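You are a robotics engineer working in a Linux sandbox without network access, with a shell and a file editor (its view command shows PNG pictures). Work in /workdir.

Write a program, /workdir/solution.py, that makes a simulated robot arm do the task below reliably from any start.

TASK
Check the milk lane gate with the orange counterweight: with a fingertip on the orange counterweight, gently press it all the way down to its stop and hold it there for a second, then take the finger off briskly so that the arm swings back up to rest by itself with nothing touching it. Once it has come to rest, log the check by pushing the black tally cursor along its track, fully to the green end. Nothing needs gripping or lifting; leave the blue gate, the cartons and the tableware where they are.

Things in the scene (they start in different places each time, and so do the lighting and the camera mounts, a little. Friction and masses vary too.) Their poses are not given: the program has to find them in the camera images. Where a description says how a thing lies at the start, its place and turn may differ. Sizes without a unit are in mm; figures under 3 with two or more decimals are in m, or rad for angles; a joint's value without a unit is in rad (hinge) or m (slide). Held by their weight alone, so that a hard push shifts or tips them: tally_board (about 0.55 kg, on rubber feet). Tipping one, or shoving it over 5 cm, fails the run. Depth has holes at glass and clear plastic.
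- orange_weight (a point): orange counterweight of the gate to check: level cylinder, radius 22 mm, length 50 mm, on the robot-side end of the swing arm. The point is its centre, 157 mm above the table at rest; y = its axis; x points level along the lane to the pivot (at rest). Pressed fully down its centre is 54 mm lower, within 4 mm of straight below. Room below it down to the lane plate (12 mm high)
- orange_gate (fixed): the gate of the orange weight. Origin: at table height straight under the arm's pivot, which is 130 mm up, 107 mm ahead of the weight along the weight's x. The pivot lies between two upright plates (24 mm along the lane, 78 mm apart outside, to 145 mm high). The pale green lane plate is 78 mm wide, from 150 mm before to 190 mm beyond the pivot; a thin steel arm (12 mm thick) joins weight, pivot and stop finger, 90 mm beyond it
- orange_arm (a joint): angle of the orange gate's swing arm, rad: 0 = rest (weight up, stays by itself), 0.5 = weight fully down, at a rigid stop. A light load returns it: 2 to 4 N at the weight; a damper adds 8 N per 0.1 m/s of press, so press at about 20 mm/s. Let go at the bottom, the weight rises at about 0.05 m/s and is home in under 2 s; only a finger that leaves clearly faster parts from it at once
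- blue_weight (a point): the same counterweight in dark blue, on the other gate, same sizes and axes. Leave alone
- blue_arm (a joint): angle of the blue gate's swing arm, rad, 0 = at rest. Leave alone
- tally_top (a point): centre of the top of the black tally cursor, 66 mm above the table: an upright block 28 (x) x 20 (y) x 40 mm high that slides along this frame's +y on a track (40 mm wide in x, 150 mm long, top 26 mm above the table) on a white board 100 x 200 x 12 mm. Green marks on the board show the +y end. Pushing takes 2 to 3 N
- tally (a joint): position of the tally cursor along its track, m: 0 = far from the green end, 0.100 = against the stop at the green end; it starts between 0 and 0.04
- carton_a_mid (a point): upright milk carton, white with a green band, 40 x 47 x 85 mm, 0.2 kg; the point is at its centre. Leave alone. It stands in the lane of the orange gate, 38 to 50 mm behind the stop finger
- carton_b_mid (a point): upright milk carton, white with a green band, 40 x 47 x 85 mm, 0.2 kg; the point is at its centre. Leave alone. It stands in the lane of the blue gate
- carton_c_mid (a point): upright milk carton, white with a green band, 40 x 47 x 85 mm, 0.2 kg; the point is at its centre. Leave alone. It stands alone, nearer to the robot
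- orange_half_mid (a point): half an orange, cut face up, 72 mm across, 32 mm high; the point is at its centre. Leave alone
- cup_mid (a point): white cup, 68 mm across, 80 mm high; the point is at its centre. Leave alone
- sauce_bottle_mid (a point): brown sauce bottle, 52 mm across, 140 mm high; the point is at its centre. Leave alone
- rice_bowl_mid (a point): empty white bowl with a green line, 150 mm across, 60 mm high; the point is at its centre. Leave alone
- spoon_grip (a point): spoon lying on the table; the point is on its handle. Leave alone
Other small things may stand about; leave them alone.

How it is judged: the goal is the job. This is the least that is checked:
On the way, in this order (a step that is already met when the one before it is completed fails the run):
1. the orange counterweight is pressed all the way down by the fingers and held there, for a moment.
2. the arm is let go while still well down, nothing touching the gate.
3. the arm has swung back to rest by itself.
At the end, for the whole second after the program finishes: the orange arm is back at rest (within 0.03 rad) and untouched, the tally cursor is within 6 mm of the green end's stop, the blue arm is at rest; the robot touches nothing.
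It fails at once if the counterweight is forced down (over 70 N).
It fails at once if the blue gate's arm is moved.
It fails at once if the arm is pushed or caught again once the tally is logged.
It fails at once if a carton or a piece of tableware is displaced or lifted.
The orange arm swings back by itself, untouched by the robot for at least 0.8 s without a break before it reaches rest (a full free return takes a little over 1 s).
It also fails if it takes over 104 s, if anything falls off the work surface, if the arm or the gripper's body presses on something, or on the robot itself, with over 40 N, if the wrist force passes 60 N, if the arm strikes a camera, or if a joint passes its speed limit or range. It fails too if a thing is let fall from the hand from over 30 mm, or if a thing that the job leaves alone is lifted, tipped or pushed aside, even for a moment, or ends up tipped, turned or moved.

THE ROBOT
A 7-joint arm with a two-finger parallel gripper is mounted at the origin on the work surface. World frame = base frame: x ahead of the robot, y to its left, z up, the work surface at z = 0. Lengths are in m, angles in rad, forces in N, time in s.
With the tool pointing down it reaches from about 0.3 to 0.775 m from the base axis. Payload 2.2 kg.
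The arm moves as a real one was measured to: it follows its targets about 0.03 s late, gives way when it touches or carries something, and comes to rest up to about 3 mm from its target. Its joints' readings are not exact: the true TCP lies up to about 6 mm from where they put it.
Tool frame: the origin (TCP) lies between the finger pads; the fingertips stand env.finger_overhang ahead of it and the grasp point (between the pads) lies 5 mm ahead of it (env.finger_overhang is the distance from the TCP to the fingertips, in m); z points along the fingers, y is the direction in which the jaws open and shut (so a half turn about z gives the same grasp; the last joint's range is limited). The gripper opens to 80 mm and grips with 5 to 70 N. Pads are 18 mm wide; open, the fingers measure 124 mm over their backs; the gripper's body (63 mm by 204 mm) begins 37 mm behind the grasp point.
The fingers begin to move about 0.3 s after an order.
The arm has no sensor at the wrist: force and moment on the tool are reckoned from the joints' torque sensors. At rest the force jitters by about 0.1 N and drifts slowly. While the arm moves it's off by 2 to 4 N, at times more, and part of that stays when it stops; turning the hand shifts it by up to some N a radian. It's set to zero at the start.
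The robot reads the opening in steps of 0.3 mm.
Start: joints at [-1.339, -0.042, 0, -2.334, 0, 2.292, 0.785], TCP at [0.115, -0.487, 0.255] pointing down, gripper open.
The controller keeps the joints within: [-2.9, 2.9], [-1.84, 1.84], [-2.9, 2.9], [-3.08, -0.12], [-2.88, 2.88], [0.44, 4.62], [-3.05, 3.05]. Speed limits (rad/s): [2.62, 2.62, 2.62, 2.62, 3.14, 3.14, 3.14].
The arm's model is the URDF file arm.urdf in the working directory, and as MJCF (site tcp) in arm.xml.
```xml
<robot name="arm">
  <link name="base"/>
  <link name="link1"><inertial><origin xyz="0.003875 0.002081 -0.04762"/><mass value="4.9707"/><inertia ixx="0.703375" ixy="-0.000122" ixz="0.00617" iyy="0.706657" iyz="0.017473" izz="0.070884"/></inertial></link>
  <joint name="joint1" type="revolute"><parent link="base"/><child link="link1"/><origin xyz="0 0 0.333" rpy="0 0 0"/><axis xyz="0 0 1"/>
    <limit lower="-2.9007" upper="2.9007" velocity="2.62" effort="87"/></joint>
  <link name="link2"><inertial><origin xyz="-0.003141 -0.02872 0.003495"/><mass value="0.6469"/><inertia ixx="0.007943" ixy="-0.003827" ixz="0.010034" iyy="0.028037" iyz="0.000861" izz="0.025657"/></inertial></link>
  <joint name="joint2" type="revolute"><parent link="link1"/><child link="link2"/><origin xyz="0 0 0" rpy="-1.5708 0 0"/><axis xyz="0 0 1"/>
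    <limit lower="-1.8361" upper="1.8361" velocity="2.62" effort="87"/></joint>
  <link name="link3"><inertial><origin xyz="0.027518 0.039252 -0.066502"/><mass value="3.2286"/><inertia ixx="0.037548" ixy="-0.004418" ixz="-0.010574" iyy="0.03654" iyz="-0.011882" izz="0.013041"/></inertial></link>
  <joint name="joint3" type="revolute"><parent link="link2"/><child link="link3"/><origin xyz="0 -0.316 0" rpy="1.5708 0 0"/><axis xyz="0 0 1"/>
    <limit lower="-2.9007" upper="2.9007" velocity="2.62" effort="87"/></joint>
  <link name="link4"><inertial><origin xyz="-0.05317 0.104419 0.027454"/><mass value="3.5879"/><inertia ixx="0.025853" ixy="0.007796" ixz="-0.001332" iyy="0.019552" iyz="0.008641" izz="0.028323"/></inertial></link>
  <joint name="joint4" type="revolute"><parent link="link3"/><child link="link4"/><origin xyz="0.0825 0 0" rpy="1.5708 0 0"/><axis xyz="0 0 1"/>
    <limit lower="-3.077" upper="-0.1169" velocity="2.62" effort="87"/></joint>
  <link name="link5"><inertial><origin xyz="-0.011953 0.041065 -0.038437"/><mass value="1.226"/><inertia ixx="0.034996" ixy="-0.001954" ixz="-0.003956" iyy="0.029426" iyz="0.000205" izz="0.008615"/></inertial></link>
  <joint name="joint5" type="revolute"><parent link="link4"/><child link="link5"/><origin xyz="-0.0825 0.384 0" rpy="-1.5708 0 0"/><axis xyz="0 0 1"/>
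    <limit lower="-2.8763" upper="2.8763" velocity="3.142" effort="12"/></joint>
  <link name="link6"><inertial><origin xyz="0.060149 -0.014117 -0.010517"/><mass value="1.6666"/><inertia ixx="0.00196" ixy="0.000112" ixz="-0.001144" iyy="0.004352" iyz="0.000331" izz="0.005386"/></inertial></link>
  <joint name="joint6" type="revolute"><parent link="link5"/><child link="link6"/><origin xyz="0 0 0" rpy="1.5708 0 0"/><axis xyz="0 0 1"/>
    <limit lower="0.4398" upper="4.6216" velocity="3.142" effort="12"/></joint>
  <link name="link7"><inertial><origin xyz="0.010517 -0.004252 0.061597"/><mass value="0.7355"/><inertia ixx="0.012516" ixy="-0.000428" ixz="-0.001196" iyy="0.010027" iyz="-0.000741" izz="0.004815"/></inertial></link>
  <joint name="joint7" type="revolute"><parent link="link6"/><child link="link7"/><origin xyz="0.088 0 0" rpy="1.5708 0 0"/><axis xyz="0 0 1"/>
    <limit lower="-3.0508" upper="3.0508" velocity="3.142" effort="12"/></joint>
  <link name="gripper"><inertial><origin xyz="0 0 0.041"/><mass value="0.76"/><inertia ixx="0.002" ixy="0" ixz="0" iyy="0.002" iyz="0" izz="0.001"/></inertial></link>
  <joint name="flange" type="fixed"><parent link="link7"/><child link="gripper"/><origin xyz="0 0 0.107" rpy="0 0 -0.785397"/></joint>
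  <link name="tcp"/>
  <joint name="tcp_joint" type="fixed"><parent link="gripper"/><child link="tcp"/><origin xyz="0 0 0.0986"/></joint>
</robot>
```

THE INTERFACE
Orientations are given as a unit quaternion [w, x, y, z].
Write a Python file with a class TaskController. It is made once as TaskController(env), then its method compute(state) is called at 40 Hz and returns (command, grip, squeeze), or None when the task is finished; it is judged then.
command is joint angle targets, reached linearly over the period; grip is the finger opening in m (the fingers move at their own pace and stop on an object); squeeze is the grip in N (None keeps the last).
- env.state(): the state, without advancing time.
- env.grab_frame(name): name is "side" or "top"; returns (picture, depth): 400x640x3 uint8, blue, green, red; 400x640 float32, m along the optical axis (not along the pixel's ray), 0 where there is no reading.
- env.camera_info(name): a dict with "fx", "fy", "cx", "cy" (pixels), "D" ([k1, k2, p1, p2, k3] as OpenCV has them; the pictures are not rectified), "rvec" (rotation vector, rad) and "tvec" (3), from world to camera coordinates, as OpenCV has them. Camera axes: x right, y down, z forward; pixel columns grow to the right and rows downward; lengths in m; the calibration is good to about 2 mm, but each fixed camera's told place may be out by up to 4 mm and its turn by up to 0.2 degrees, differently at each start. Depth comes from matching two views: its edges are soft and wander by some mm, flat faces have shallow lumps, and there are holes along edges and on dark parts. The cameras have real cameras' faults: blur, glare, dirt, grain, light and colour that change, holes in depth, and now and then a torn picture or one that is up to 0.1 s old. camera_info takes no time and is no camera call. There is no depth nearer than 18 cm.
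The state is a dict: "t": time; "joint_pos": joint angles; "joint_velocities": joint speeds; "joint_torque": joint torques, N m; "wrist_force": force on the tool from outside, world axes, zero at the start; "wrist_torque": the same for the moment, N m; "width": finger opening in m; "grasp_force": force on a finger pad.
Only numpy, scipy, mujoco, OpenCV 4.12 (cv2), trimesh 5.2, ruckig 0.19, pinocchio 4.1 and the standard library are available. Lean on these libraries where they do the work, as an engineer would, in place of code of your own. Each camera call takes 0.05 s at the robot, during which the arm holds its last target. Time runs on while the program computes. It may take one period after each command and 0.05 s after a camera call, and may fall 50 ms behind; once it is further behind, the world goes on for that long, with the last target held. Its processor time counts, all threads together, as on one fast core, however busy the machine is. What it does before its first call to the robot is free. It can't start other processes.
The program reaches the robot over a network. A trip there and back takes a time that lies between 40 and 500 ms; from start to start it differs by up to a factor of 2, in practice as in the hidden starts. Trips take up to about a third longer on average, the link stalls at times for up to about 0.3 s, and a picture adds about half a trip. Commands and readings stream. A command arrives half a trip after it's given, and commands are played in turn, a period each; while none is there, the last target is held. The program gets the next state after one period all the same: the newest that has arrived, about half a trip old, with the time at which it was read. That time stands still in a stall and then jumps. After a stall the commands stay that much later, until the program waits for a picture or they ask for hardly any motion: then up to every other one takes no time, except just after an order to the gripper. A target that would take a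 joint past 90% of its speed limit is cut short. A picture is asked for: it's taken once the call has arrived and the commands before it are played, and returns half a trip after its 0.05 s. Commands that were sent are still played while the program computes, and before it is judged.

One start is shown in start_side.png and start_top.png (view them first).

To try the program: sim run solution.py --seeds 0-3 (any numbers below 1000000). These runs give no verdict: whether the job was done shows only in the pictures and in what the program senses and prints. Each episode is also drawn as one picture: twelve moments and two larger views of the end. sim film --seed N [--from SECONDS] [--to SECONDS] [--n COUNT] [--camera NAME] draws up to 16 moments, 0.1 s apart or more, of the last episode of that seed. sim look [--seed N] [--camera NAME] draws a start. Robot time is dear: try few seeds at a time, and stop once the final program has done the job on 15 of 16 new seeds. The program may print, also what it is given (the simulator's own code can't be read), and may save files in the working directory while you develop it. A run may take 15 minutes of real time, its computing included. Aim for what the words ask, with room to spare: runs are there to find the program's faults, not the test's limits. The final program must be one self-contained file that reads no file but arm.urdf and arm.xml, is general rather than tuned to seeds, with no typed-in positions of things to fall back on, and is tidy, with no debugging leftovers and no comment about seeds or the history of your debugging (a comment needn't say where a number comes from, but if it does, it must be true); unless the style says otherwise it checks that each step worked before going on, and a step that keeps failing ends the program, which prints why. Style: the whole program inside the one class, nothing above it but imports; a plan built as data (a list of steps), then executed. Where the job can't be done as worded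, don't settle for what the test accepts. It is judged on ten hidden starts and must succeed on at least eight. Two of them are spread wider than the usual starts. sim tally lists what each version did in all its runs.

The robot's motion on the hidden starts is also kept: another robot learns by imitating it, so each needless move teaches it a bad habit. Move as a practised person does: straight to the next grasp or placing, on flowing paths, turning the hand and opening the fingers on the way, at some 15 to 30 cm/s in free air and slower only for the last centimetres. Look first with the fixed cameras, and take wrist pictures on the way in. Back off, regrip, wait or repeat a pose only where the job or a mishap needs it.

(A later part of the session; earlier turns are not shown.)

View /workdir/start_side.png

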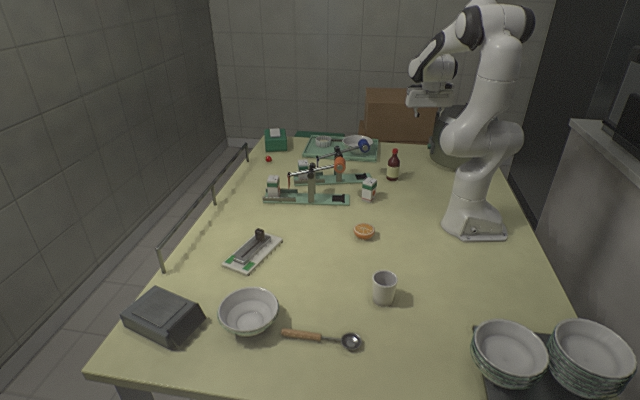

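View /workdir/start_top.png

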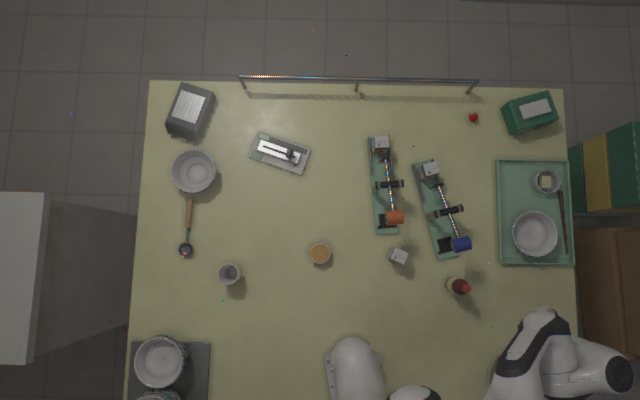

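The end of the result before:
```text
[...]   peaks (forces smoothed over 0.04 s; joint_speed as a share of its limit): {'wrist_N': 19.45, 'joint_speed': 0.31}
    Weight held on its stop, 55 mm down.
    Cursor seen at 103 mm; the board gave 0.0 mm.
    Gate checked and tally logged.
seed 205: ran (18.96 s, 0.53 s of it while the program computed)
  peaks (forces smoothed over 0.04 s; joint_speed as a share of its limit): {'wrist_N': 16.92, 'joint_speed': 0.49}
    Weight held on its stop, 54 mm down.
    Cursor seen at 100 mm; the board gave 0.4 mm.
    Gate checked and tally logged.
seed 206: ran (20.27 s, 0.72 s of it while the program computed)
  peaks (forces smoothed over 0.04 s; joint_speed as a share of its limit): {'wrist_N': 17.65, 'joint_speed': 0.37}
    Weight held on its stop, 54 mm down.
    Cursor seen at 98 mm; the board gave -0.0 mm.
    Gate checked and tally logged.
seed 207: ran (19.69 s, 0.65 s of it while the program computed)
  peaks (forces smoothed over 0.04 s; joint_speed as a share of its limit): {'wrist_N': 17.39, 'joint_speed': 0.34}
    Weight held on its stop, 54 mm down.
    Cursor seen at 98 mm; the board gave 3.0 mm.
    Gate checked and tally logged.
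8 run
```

```bash
cd /workdir; sim run solution.py --seeds 208-215 | grep -v -E "drawn|printed"; python3 - <<'E'
import cv2,glob,numpy as np
for name,rng in(('o.png',range(200,208)),('o2.png',range(208,216))):
    ims=[]
    for s in rng:
        a=cv2.imread(glob.glob('pics/film_*_%d.png'%s)[0]); b=np.hstack([a[720:1020,80:560],a[760:1060,700:1120]]).copy(); cv2.putText(b,str(s),(5,20),0,.7,(0,255,255),2); ims.append(b)
    cv2.imwrite(name,np.vstack([np.hstack(ims[i:i+2]) for i in range(0,8,2)]))
E
```

View /workdir/o.png

View /workdir/o2.png

```text
seed 208: ran (19.83 s, 0.71 s of it while the program computed)
  peaks (forces smoothed over 0.04 s; joint_speed as a share of its limit): {'wrist_N': 19.83, 'joint_speed': 0.37}
    Weight held on its stop, 55 mm down.
    Cursor seen at 100 mm; the board gave 1.8 mm.
    Gate checked and tally logged.
seed 209: ran (18.62 s, 0.61 s of it while the program computed)
  peaks (forces smoothed over 0.04 s; joint_speed as a share of its limit): {'wrist_N': 14.11, 'joint_speed': 0.27}
    Weight held on its stop, 54 mm down.
    Cursor seen at 99 mm; the board gave 2.0 mm.
    Gate checked and tally logged.
seed 210: ran (20.57 s, 0.67 s of it while the program computed)
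  peaks (forces smoothed over 0.04 s; joint_speed as a share of its limit): {'wrist_N': 16.83, 'joint_speed': 0.28}
    Weight held on its stop, 54 mm down.
    Cursor seen at 98 mm; the board gave 0.2 mm.
    Gate checked and tally logged.
seed 211: ran (20.84 s, 0.69 s of it while the program computed)
  peaks (forces smoothed over 0.04 s; joint_speed as a share of its limit): {'wrist_N': 16.02, 'joint_speed': 0.3}
    Weight held on its stop, 55 mm down.
    Cursor seen at 99 mm; the board gave 1.3 mm.
    Gate checked and tally logged.
seed 212: ran (18.82 s, 0.48 s of it while the program computed)
  peaks (forces smoothed over 0.04 s; joint_speed as a share of its limit): {'wrist_N': 14.56, 'joint_speed': 0.32}
    Weight held on its stop, 55 mm down.
    Cursor seen at 102 mm; the board gave 4.9 mm.
    Gate checked and tally logged.
seed 213: ran (17.67 s, 0.89 s of it while the program computed)
  peaks (forces smoothed over 0.04 s; joint_speed as a share of its limit): {'wrist_N': 16.04, 'joint_speed': 0.34}
    Weight held on its stop, 54 mm down.
    Cursor seen at 100 mm; the board gave 1.0 mm.
    Gate checked and tally logged.
seed 214: ran (19.13 s, 0.63 s of it while the program computed)
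  peaks (forces smoothed over 0.04 s; joint_speed as a share of its limit): {'wrist_N': 15.14, 'joint_speed': 0.25}
    Weight held on its stop, 54 mm down.
    Cursor seen at 99 mm; the board gave 1.9 mm.
    Gate checked and tally logged.
seed 215: ran (21.19 s, 0.92 s of it while the program computed)
  peaks (forces smoothed over 0.04 s; joint_speed as a share of its limit): {'wrist_N': 16.88, 'joint_speed': 0.37}
    Weight held on its stop, 54 mm down.
    Cursor seen at 99 mm; the board gave 4.1 mm.
    Gate checked and tally logged.
8 run
```

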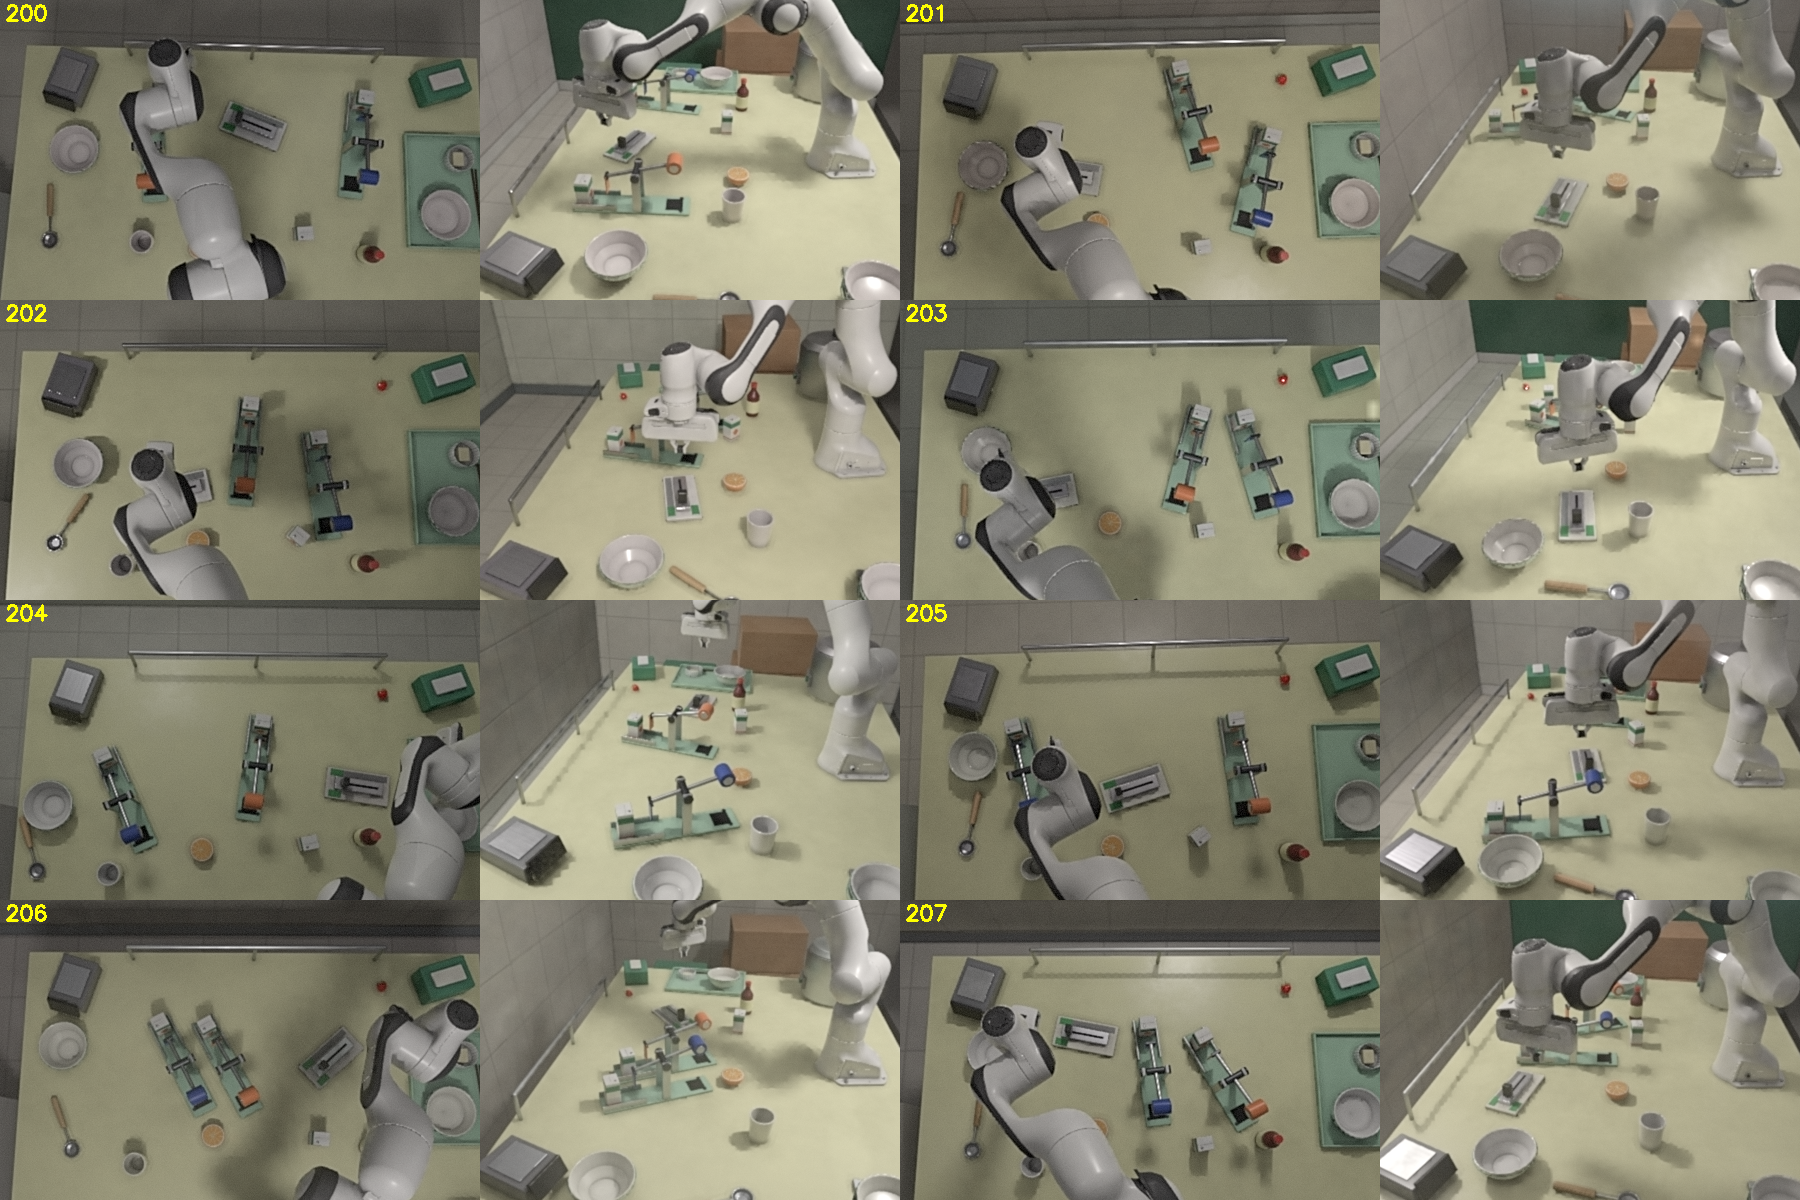

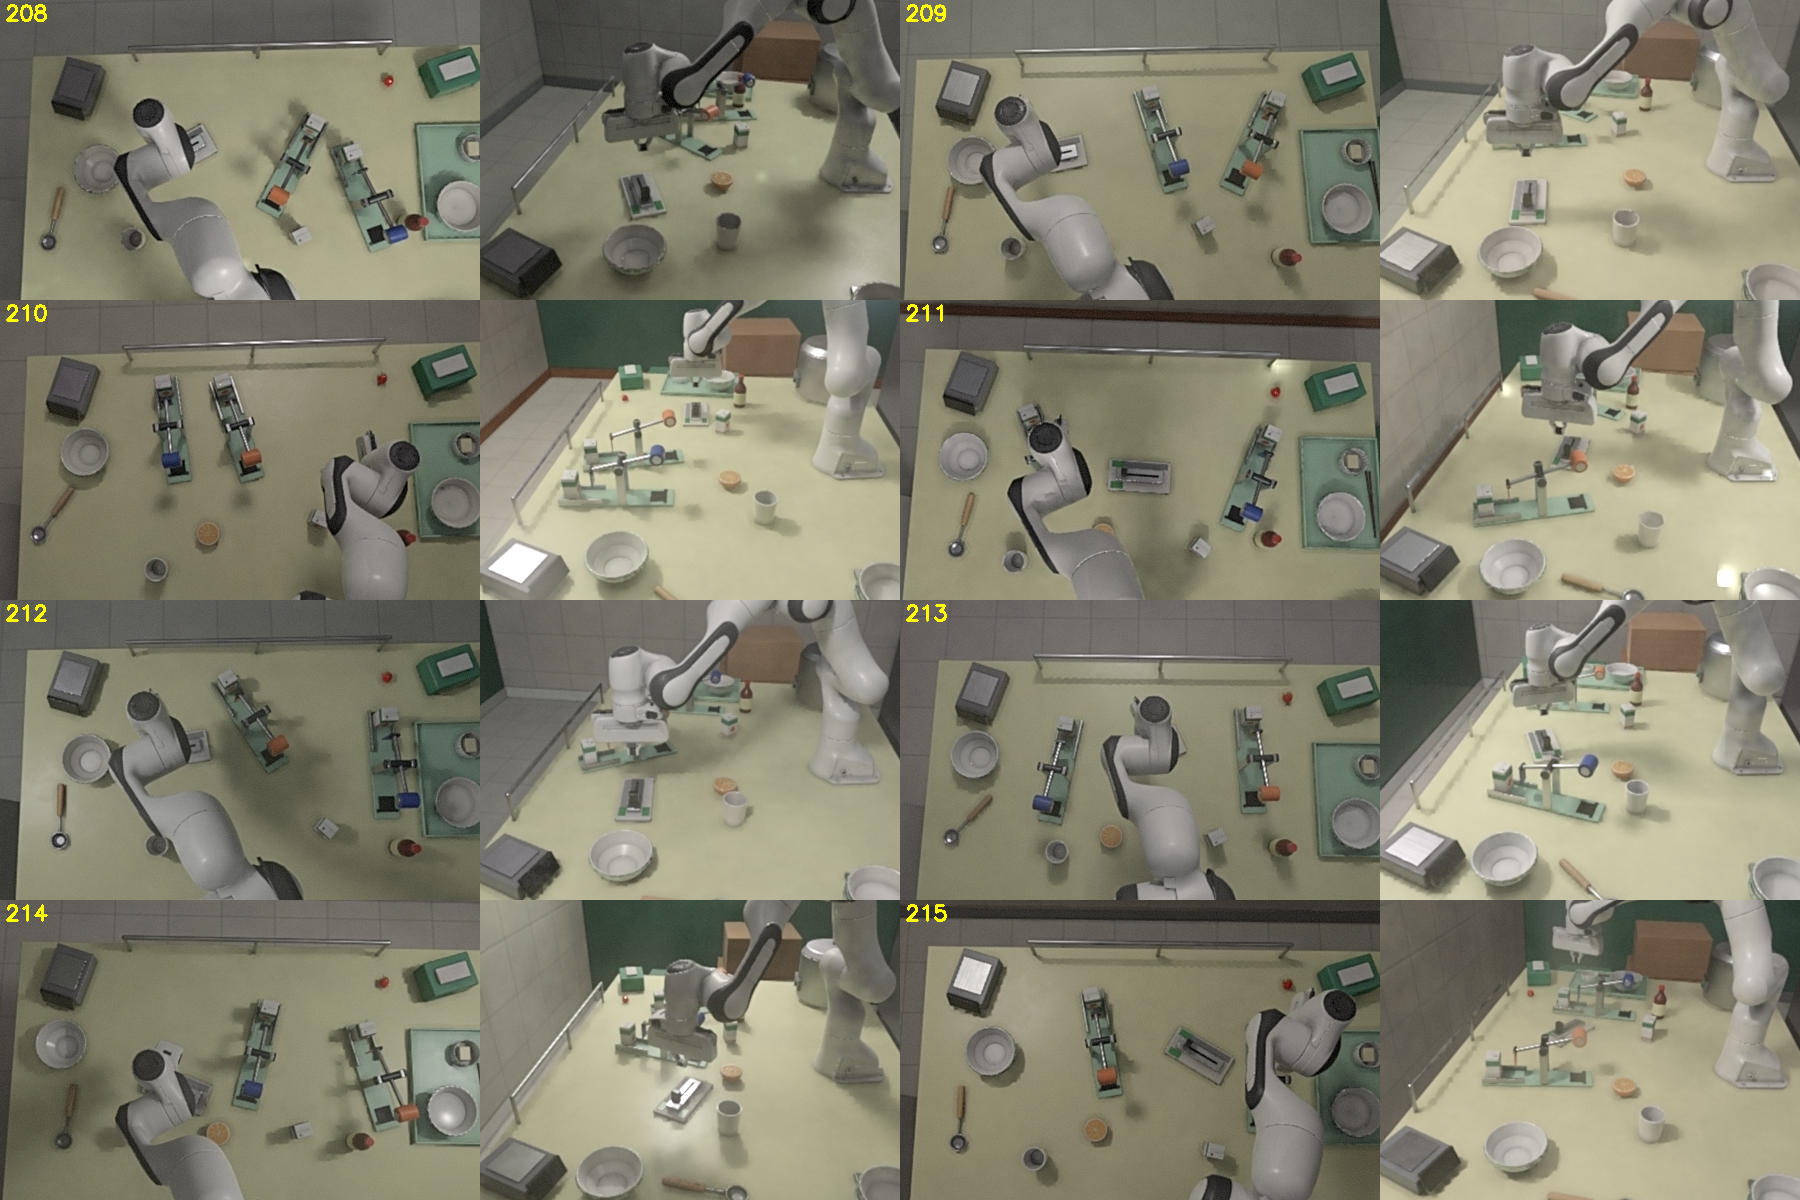

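```bash
cd /workdir; sim film --seed 206 --from 7.5 --to 12 --n 16 --camera side; sim tally | tail -20; sed -n 1,235p solution.py; cp $(ls -t pics/part_*206.png | head -1) o.png
```

View /workdir/o.png

```text
picture: /workdir/pics/part_1_206.png
version 1, probe.py: 14 runs, on seeds 0-13; peak wrist force 0 N, highest fall 0 mm, largest shift of a thing to be left alone 0 mm
version 2, explore.py: 2 runs, on seeds 0-1; peak wrist force 24 N, highest fall 0 mm, largest shift of a thing to be left alone 0 mm
version 3, dev.py: 4 runs, on seeds 0-3; peak wrist force 16 N, highest fall 0 mm, largest shift of a thing to be left alone 0 mm
version 4, dev.py: 4 runs, on seeds 2-5; peak wrist force 18 N, highest fall 0 mm, largest shift of a thing to be left alone 0 mm
version 5, dev.py: 8 runs, on seeds 100-107; peak wrist force 17 N, highest fall 0 mm, largest shift of a thing to be left alone 0 mm
version 6, solution.py as it stands: 16 runs, on seeds 200-215; peak wrist force 20 N, highest fall 0 mm, largest shift of a thing to be left alone 0 mm
import cv2
import mujoco
import numpy as np
import ruckig
from scipy import ndimage, optimize


class TaskController:
    """Presses and releases the orange counterweight, then pushes the tally cursor to its green end.

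    The hand points down with its fingers shut. A hand pose is (x, y, z of the fingertips, yaw of the
    tool's x axis); the pose of a thing on the table is (x, y, yaw). Lengths in m, forces in N.
    """

    class StepFailed(Exception):
        """A step found that it has not done its work."""

    PERIOD = 0.025
    ATTEMPTS = 3
    AREA = (0.22, 0.90, -0.55, 0.62)  # part of the table that is searched: x from, x to, y from, y to

    # A gate, in a frame at table height under its weight, x towards the pivot.
    WEIGHT_Z, WEIGHT_TOP, STROKE = 0.157, 0.179, 0.054
    PIVOT_X, PIVOT_Z = 0.107, 0.130
    RETURN_SPEED, RETURN_TIME = 0.05, 1.4
    # The tally, in a frame at table height under the board's centre, y towards the green end.
    BOARD_Z, TRACK_Z, CURSOR_Z, TRAVEL = 0.012, 0.026, 0.066, 0.100
    CURSOR_HALF = (0.014, 0.010)
    # Fingers, gripper body and wrist: half size in tool x and y, height of the underside over the tips.
    HAND = ((0.011, 0.016, 0.0), (0.032, 0.102, 0.045), (0.046, 0.102, 0.112))

    TRAVEL_Z = 0.220  # fingertips well above the weights, the tallest things in the way
    CLEARANCE = 0.030
    BRAKING = 0.7  # m/s^2; the arm overshoots when it is stopped harder
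    PRESS_STAND_OFF, PUSH_STAND_OFF = 0.018, 0.025  # slow approach before the expected touch
    PRESS_SPEED, PRESS_PRELOAD = 0.020, 0.006
    PUSH_SPEED, PUSH_EXTRA = 0.035, 0.004
    PUSH_Z = (0.051, 0.041)  # the fingers sink as they push, so that their friction holds the board down

    def __init__(self, env):
        self.model = mujoco.MjModel.from_xml_path("arm.xml")
        self.data = mujoco.MjData(self.model)
        self.env = env
        self.cameras = {name: self.load_camera(name) for name in ("top", "side")}
        self.state = env.state()
        self.joints = np.array(self.state["joint_pos"], float)
        tip, rotation = self.forward(self.joints)
        self.pose = np.r_[tip, np.arctan2(rotation[1, 0], rotation[0, 0])]
        self.trace = []  # rows of time, fingertip position and wrist force, as measured
        self.touch_offset = 0.0  # how much further along the track the cursor is felt than seen
        self.poses = self.execute(self.build_plan())

    def compute(self, state):
        self.state = state
        self.trace.append(np.r_[state["t"], self.forward(state["joint_pos"])[0], state["wrist_force"]])
        pose = next(self.poses, None)
        if pose is None:
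            return None
        self.pose = np.array(pose)
        self.joints = self.inverse(self.pose, self.joints)
        return self.joints, 0.0, 20.0

    # ------------------------------------------------------------------ the plan

    def build_plan(self):
        """The steps in order: name, action, limit on the change of force, and the step to resume from if it fails."""
        return [
            dict(name="survey", action=self.survey, limit=25, resume="survey"),
            dict(name="reach weight", action=self.reach_weight, limit=25, resume="reach weight"),
            dict(name="press", action=self.press, limit=35, resume="reach weight"),
            dict(name="hold", action=self.hold, limit=35, resume="reach weight"),
            dict(name="let go", action=self.let_go, limit=35, resume="reach weight"),
            dict(name="confirm rest", action=self.confirm_rest, limit=25, resume="confirm rest"),
            dict(name="reach cursor", action=self.reach_cursor, limit=25, resume="reach cursor"),
            dict(name="push", action=self.push, limit=15, resume="withdraw"),
            dict(name="withdraw", action=self.withdraw, limit=35, resume="withdraw"),
            dict(name="read tally", action=self.read_tally, limit=25, resume="withdraw"),
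            dict(name="confirm tally", action=self.confirm_tally, limit=25, resume="reach cursor"),
        ]

    def execute(self, plan):
        """Runs the steps and yields one hand pose per period."""
        names = [step["name"] for step in plan]
        failures = dict.fromkeys(names, 0)
        index = 0
        while index < len(plan):
            step, force_before = plan[index], np.array(self.state["wrist_force"])
            try:
                for pose in step["action"]() or ():
                    yield pose
                    force = np.linalg.norm(self.state["wrist_force"] - force_before)
                    if force > step["limit"]:
                        yield from self.rise()
                        raise self.StepFailed(f"met a force of {force:.0f} N")
                index += 1
            except self.StepFailed as reason:
                failures[step["name"]] += 1
                print(f"{step['name']}: {reason}")
                if failures[step["name"]] >= self.ATTEMPTS:
                    print(f"Giving up: '{step['name']}' failed {self.ATTEMPTS} times.")
                    yield from self.rise()
                    return
                index = names.index(step["resume"])
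        print("Gate checked and tally logged.")

    # ------------------------------------------------------------------ the steps

    def survey(self):
        """Finds the gates, the tally and the obstacles, and picks the hand's turns."""
        top, side = self.take_view("top"), self.take_view("side")
        self.gate, score = self.find_gate(top, self.orange_patches(top))
        if score < 0.55:
            raise self.StepFailed("the orange gate is not seen")
        self.board, score = max((self.fit_board(top, guess) for guess in self.board_guesses(top)),
                                key=lambda fit: fit[1])
        if score < 0.40:
            raise self.StepFailed("the tally board is not seen")
        self.cursor, contrast = self.find_cursor(top, self.board)
        if contrast < 0.03:
            raise self.StepFailed("the tally cursor is not seen")
        self.obstacles = self.find_obstacles(top, side)

        # Each camera's own first readings: later ones are compared with these, which cancels its errors.
        heights = {view["name"]: self.weight_height(view) for view in (top, side)}
        self.rest_height = {name: height for name, height in heights.items() if height is not None}
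        if not self.rest_height:
            raise self.StepFailed("neither camera shows the orange weight's height")
        self.tally_bias = {"top": (np.zeros(3), 0.0)}
        board, score = self.fit_board(side, self.board)
        cursor, contrast = self.find_cursor(side, board)
        if score > 0.45 and contrast > 0.15 and -0.005 < cursor - self.cursor < 0.011:
            self.tally_bias["side"] = (board - self.board, cursor - self.cursor)
        self.press_yaw, self.push_yaw = self.choose_yaws()

    def reach_weight(self):
        goal = self.press_pose(self.WEIGHT_TOP + self.PRESS_STAND_OFF)
        yield from self.transfer(goal, arrival_speed=self.PRESS_SPEED)

    def press(self):
        """Feels for the top of the weight, then takes it through its stroke and onto its stop."""
        self.trace.clear()
        yield from self.slide(self.press_pose(self.WEIGHT_TOP - self.STROKE + 0.016),
                              self.PRESS_SPEED, self.PRESS_SPEED, self.PRESS_SPEED)
        touch = self.find_touch(np.array([0, 0, -1]), -self.WEIGHT_TOP, within=0.013, least_step=1.5)
        if touch is None:
            raise self.StepFailed("the weight was not felt")
        self.top_z = -touch
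        self.moving_force = np.median(np.array(self.trace[-20:])[:, 6])
        yield from self.slide(self.press_pose(self.top_z - self.STROKE - self.PRESS_PRELOAD),
                              self.PRESS_SPEED, self.PRESS_SPEED)

    def hold(self):
        """Keeps the weight on its stop for a second, leaning on a little if the stop is not felt."""
        since, moved, deeper = None, self.state["t"], 0
        while since is None or self.state["t"] - since < 1.0:
            now, _, _, z, _, _, force = self.trace[-1]
            if force > self.moving_force + 2.5 and self.top_z - z > self.STROKE - 0.008:
                since = now if since is None else since
            else:
                since = None
                if now - moved > 1.0:
                    if deeper == 4:
                        raise self.StepFailed("the weight's stop was not felt")
                    yield from self.slide(self.pose - [0, 0, 0.003, 0], self.PRESS_SPEED)
                    moved, deeper = self.state["t"], deeper + 1
            yield self.pose
        print(f"Weight held on its stop, {1000 * (self.top_z - self.trace[-1][3]):.0f} mm down.")

    def let_go(self):
        """Lifts off briskly and carries on to where a camera can see the weight come to rest."""
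        bottom = self.trace[-1][3]
        self.trace.clear()
        weight = np.array([[*self.gate[:2], self.WEIGHT_Z]])
        start = self.push_start()
        for goal in (start, np.r_[start[:2], self.TRAVEL_Z, start[3]], self.press_pose(self.TRAVEL_Z)):
            self.watchers = [name for name in self.rest_height if self.in_sight(name, weight, goal)]
            if self.watchers:
                break
        yield from self.transfer(goal, lift_acceleration=2.5)
        while max(row[3] for row in self.trace) < self.top_z + 0.015:
            yield self.pose
        t, z = np.array(self.trace)[:, [0, 3]].T
        first, last = np.argmax(z > bottom + 0.002), np.argmax(z > self.top_z)
        self.released = t[first]
        if np.any(z[first:last + 1] - bottom < self.RETURN_SPEED * (t[first:last + 1] - self.released)):
            raise self.StepFailed("the finger did not stay ahead of the rising weight")

    def confirm_rest(self):
        while self.state["t"] < self.released + self.RETURN_TIME:
            yield self.pose
        for name in 2 * self.watchers:
            height = self.weight_height(self.take_view(name))
            if height is not None and height > self.rest_height[name] - 0.008:
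                return
        # With the hand above the weight, the side camera has a clear look at it.
        self.watchers = sorted(self.rest_height)
        yield from self.transfer(self.press_pose(self.TRAVEL_Z))
        raise self.StepFailed("the weight is not seen back at rest")

    def reach_cursor(self):
        if not np.allclose(self.pose, self.push_start(), atol=1e-4):
            yield from self.transfer(self.push_start())

    def push(self):
        """Feels for the cursor and pushes it the distance that it was seen to lie from its stop.

        The board slips at little more than the cursor's own friction, so force is no sure sign of the stop.
        """
        speed = 0.0
        if self.cursor < 0.6 * self.TRAVEL:
            self.trace.clear()
            speed = self.PUSH_SPEED
            yield from self.slide(self.push_pose(self.TRAVEL - self.PUSH_STAND_OFF), speed, end_speed=speed)
            along = self.place([0, 1, 0], (0, 0, self.board[2]))
            expected = self.push_pose(self.cursor)[:3] @ along
            touch = self.find_touch(along, expected, within=0.019, least_step=0.7)
            if touch is not None:
                self.touch_offset = touch - expected
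        goal = self.push_pose(self.TRAVEL + self.touch_offset + self.PUSH_EXTRA)
        yield from self.slide(goal, self.PUSH_SPEED, start_speed=speed)

    def withdraw(self):
        """Backs off the cursor and rises to the nearest place from which a camera sees the whole track."""
        track = self.place(self.grid([-0.02, 0.02], [-0.075, 0, 0.075], [self.TRACK_Z, self.CURSOR_Z]), self.board)
        back = self.place([0, -0.010, 0], (0, 0, self.board[2]))
        spot = self.pose[:2] + back[:2]
        goals = [np.r_[spot, z, self.pose[3]] for z in (0.14, 0.18, self.TRAVEL_Z)]
        goals += [np.r_[spot + reach * np.array([np.cos(turn), np.sin(turn)]), self.TRAVEL_Z, self.pose[3]]
                  for reach in (0.10, 0.15, 0.20, 0.25, 0.30) for turn in np.radians([-90, 90, 180, -135, 135])]
        options = ((name, goal) for goal in goals for name in self.tally_bias
                   if 0.33 < np.hypot(*goal[:2]) < 0.74 and self.hand_is_clear(goal)
                   and self.in_sight(name, track, goal))
        self.watcher, goal = next(options, ("top", goals[2]))
        yield from self.transfer(goal, back_off=back)
```

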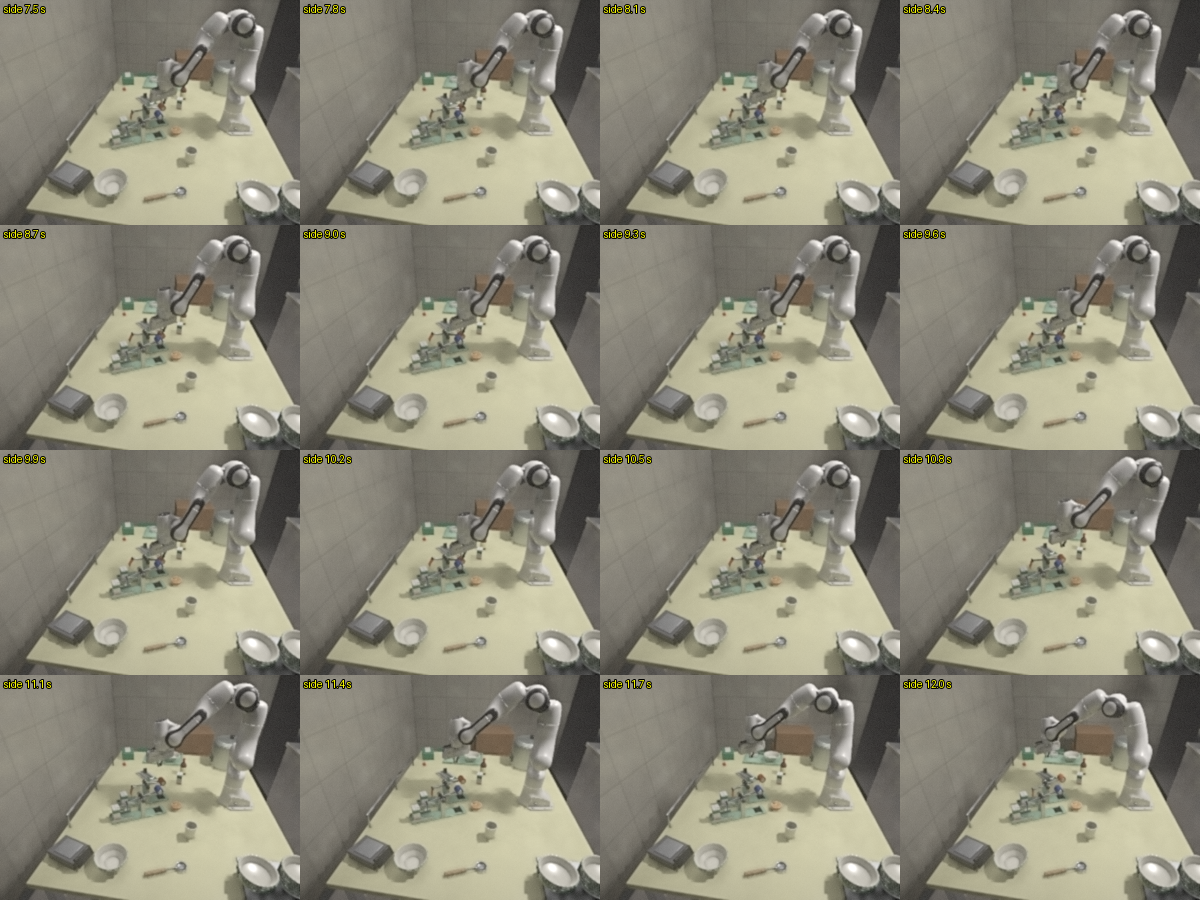

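```bash
cd /workdir; rm -rf data logs __pycache__ probe.py perc.py explore.py dev.py wrap.txt off.py pl.py pl2.py st.py t?.py tp.py v.py v2.py o.png o2.png; ls
```

```text
arm.urdf
arm.xml
pics
solution.py
start_side.png
start_top.png
```

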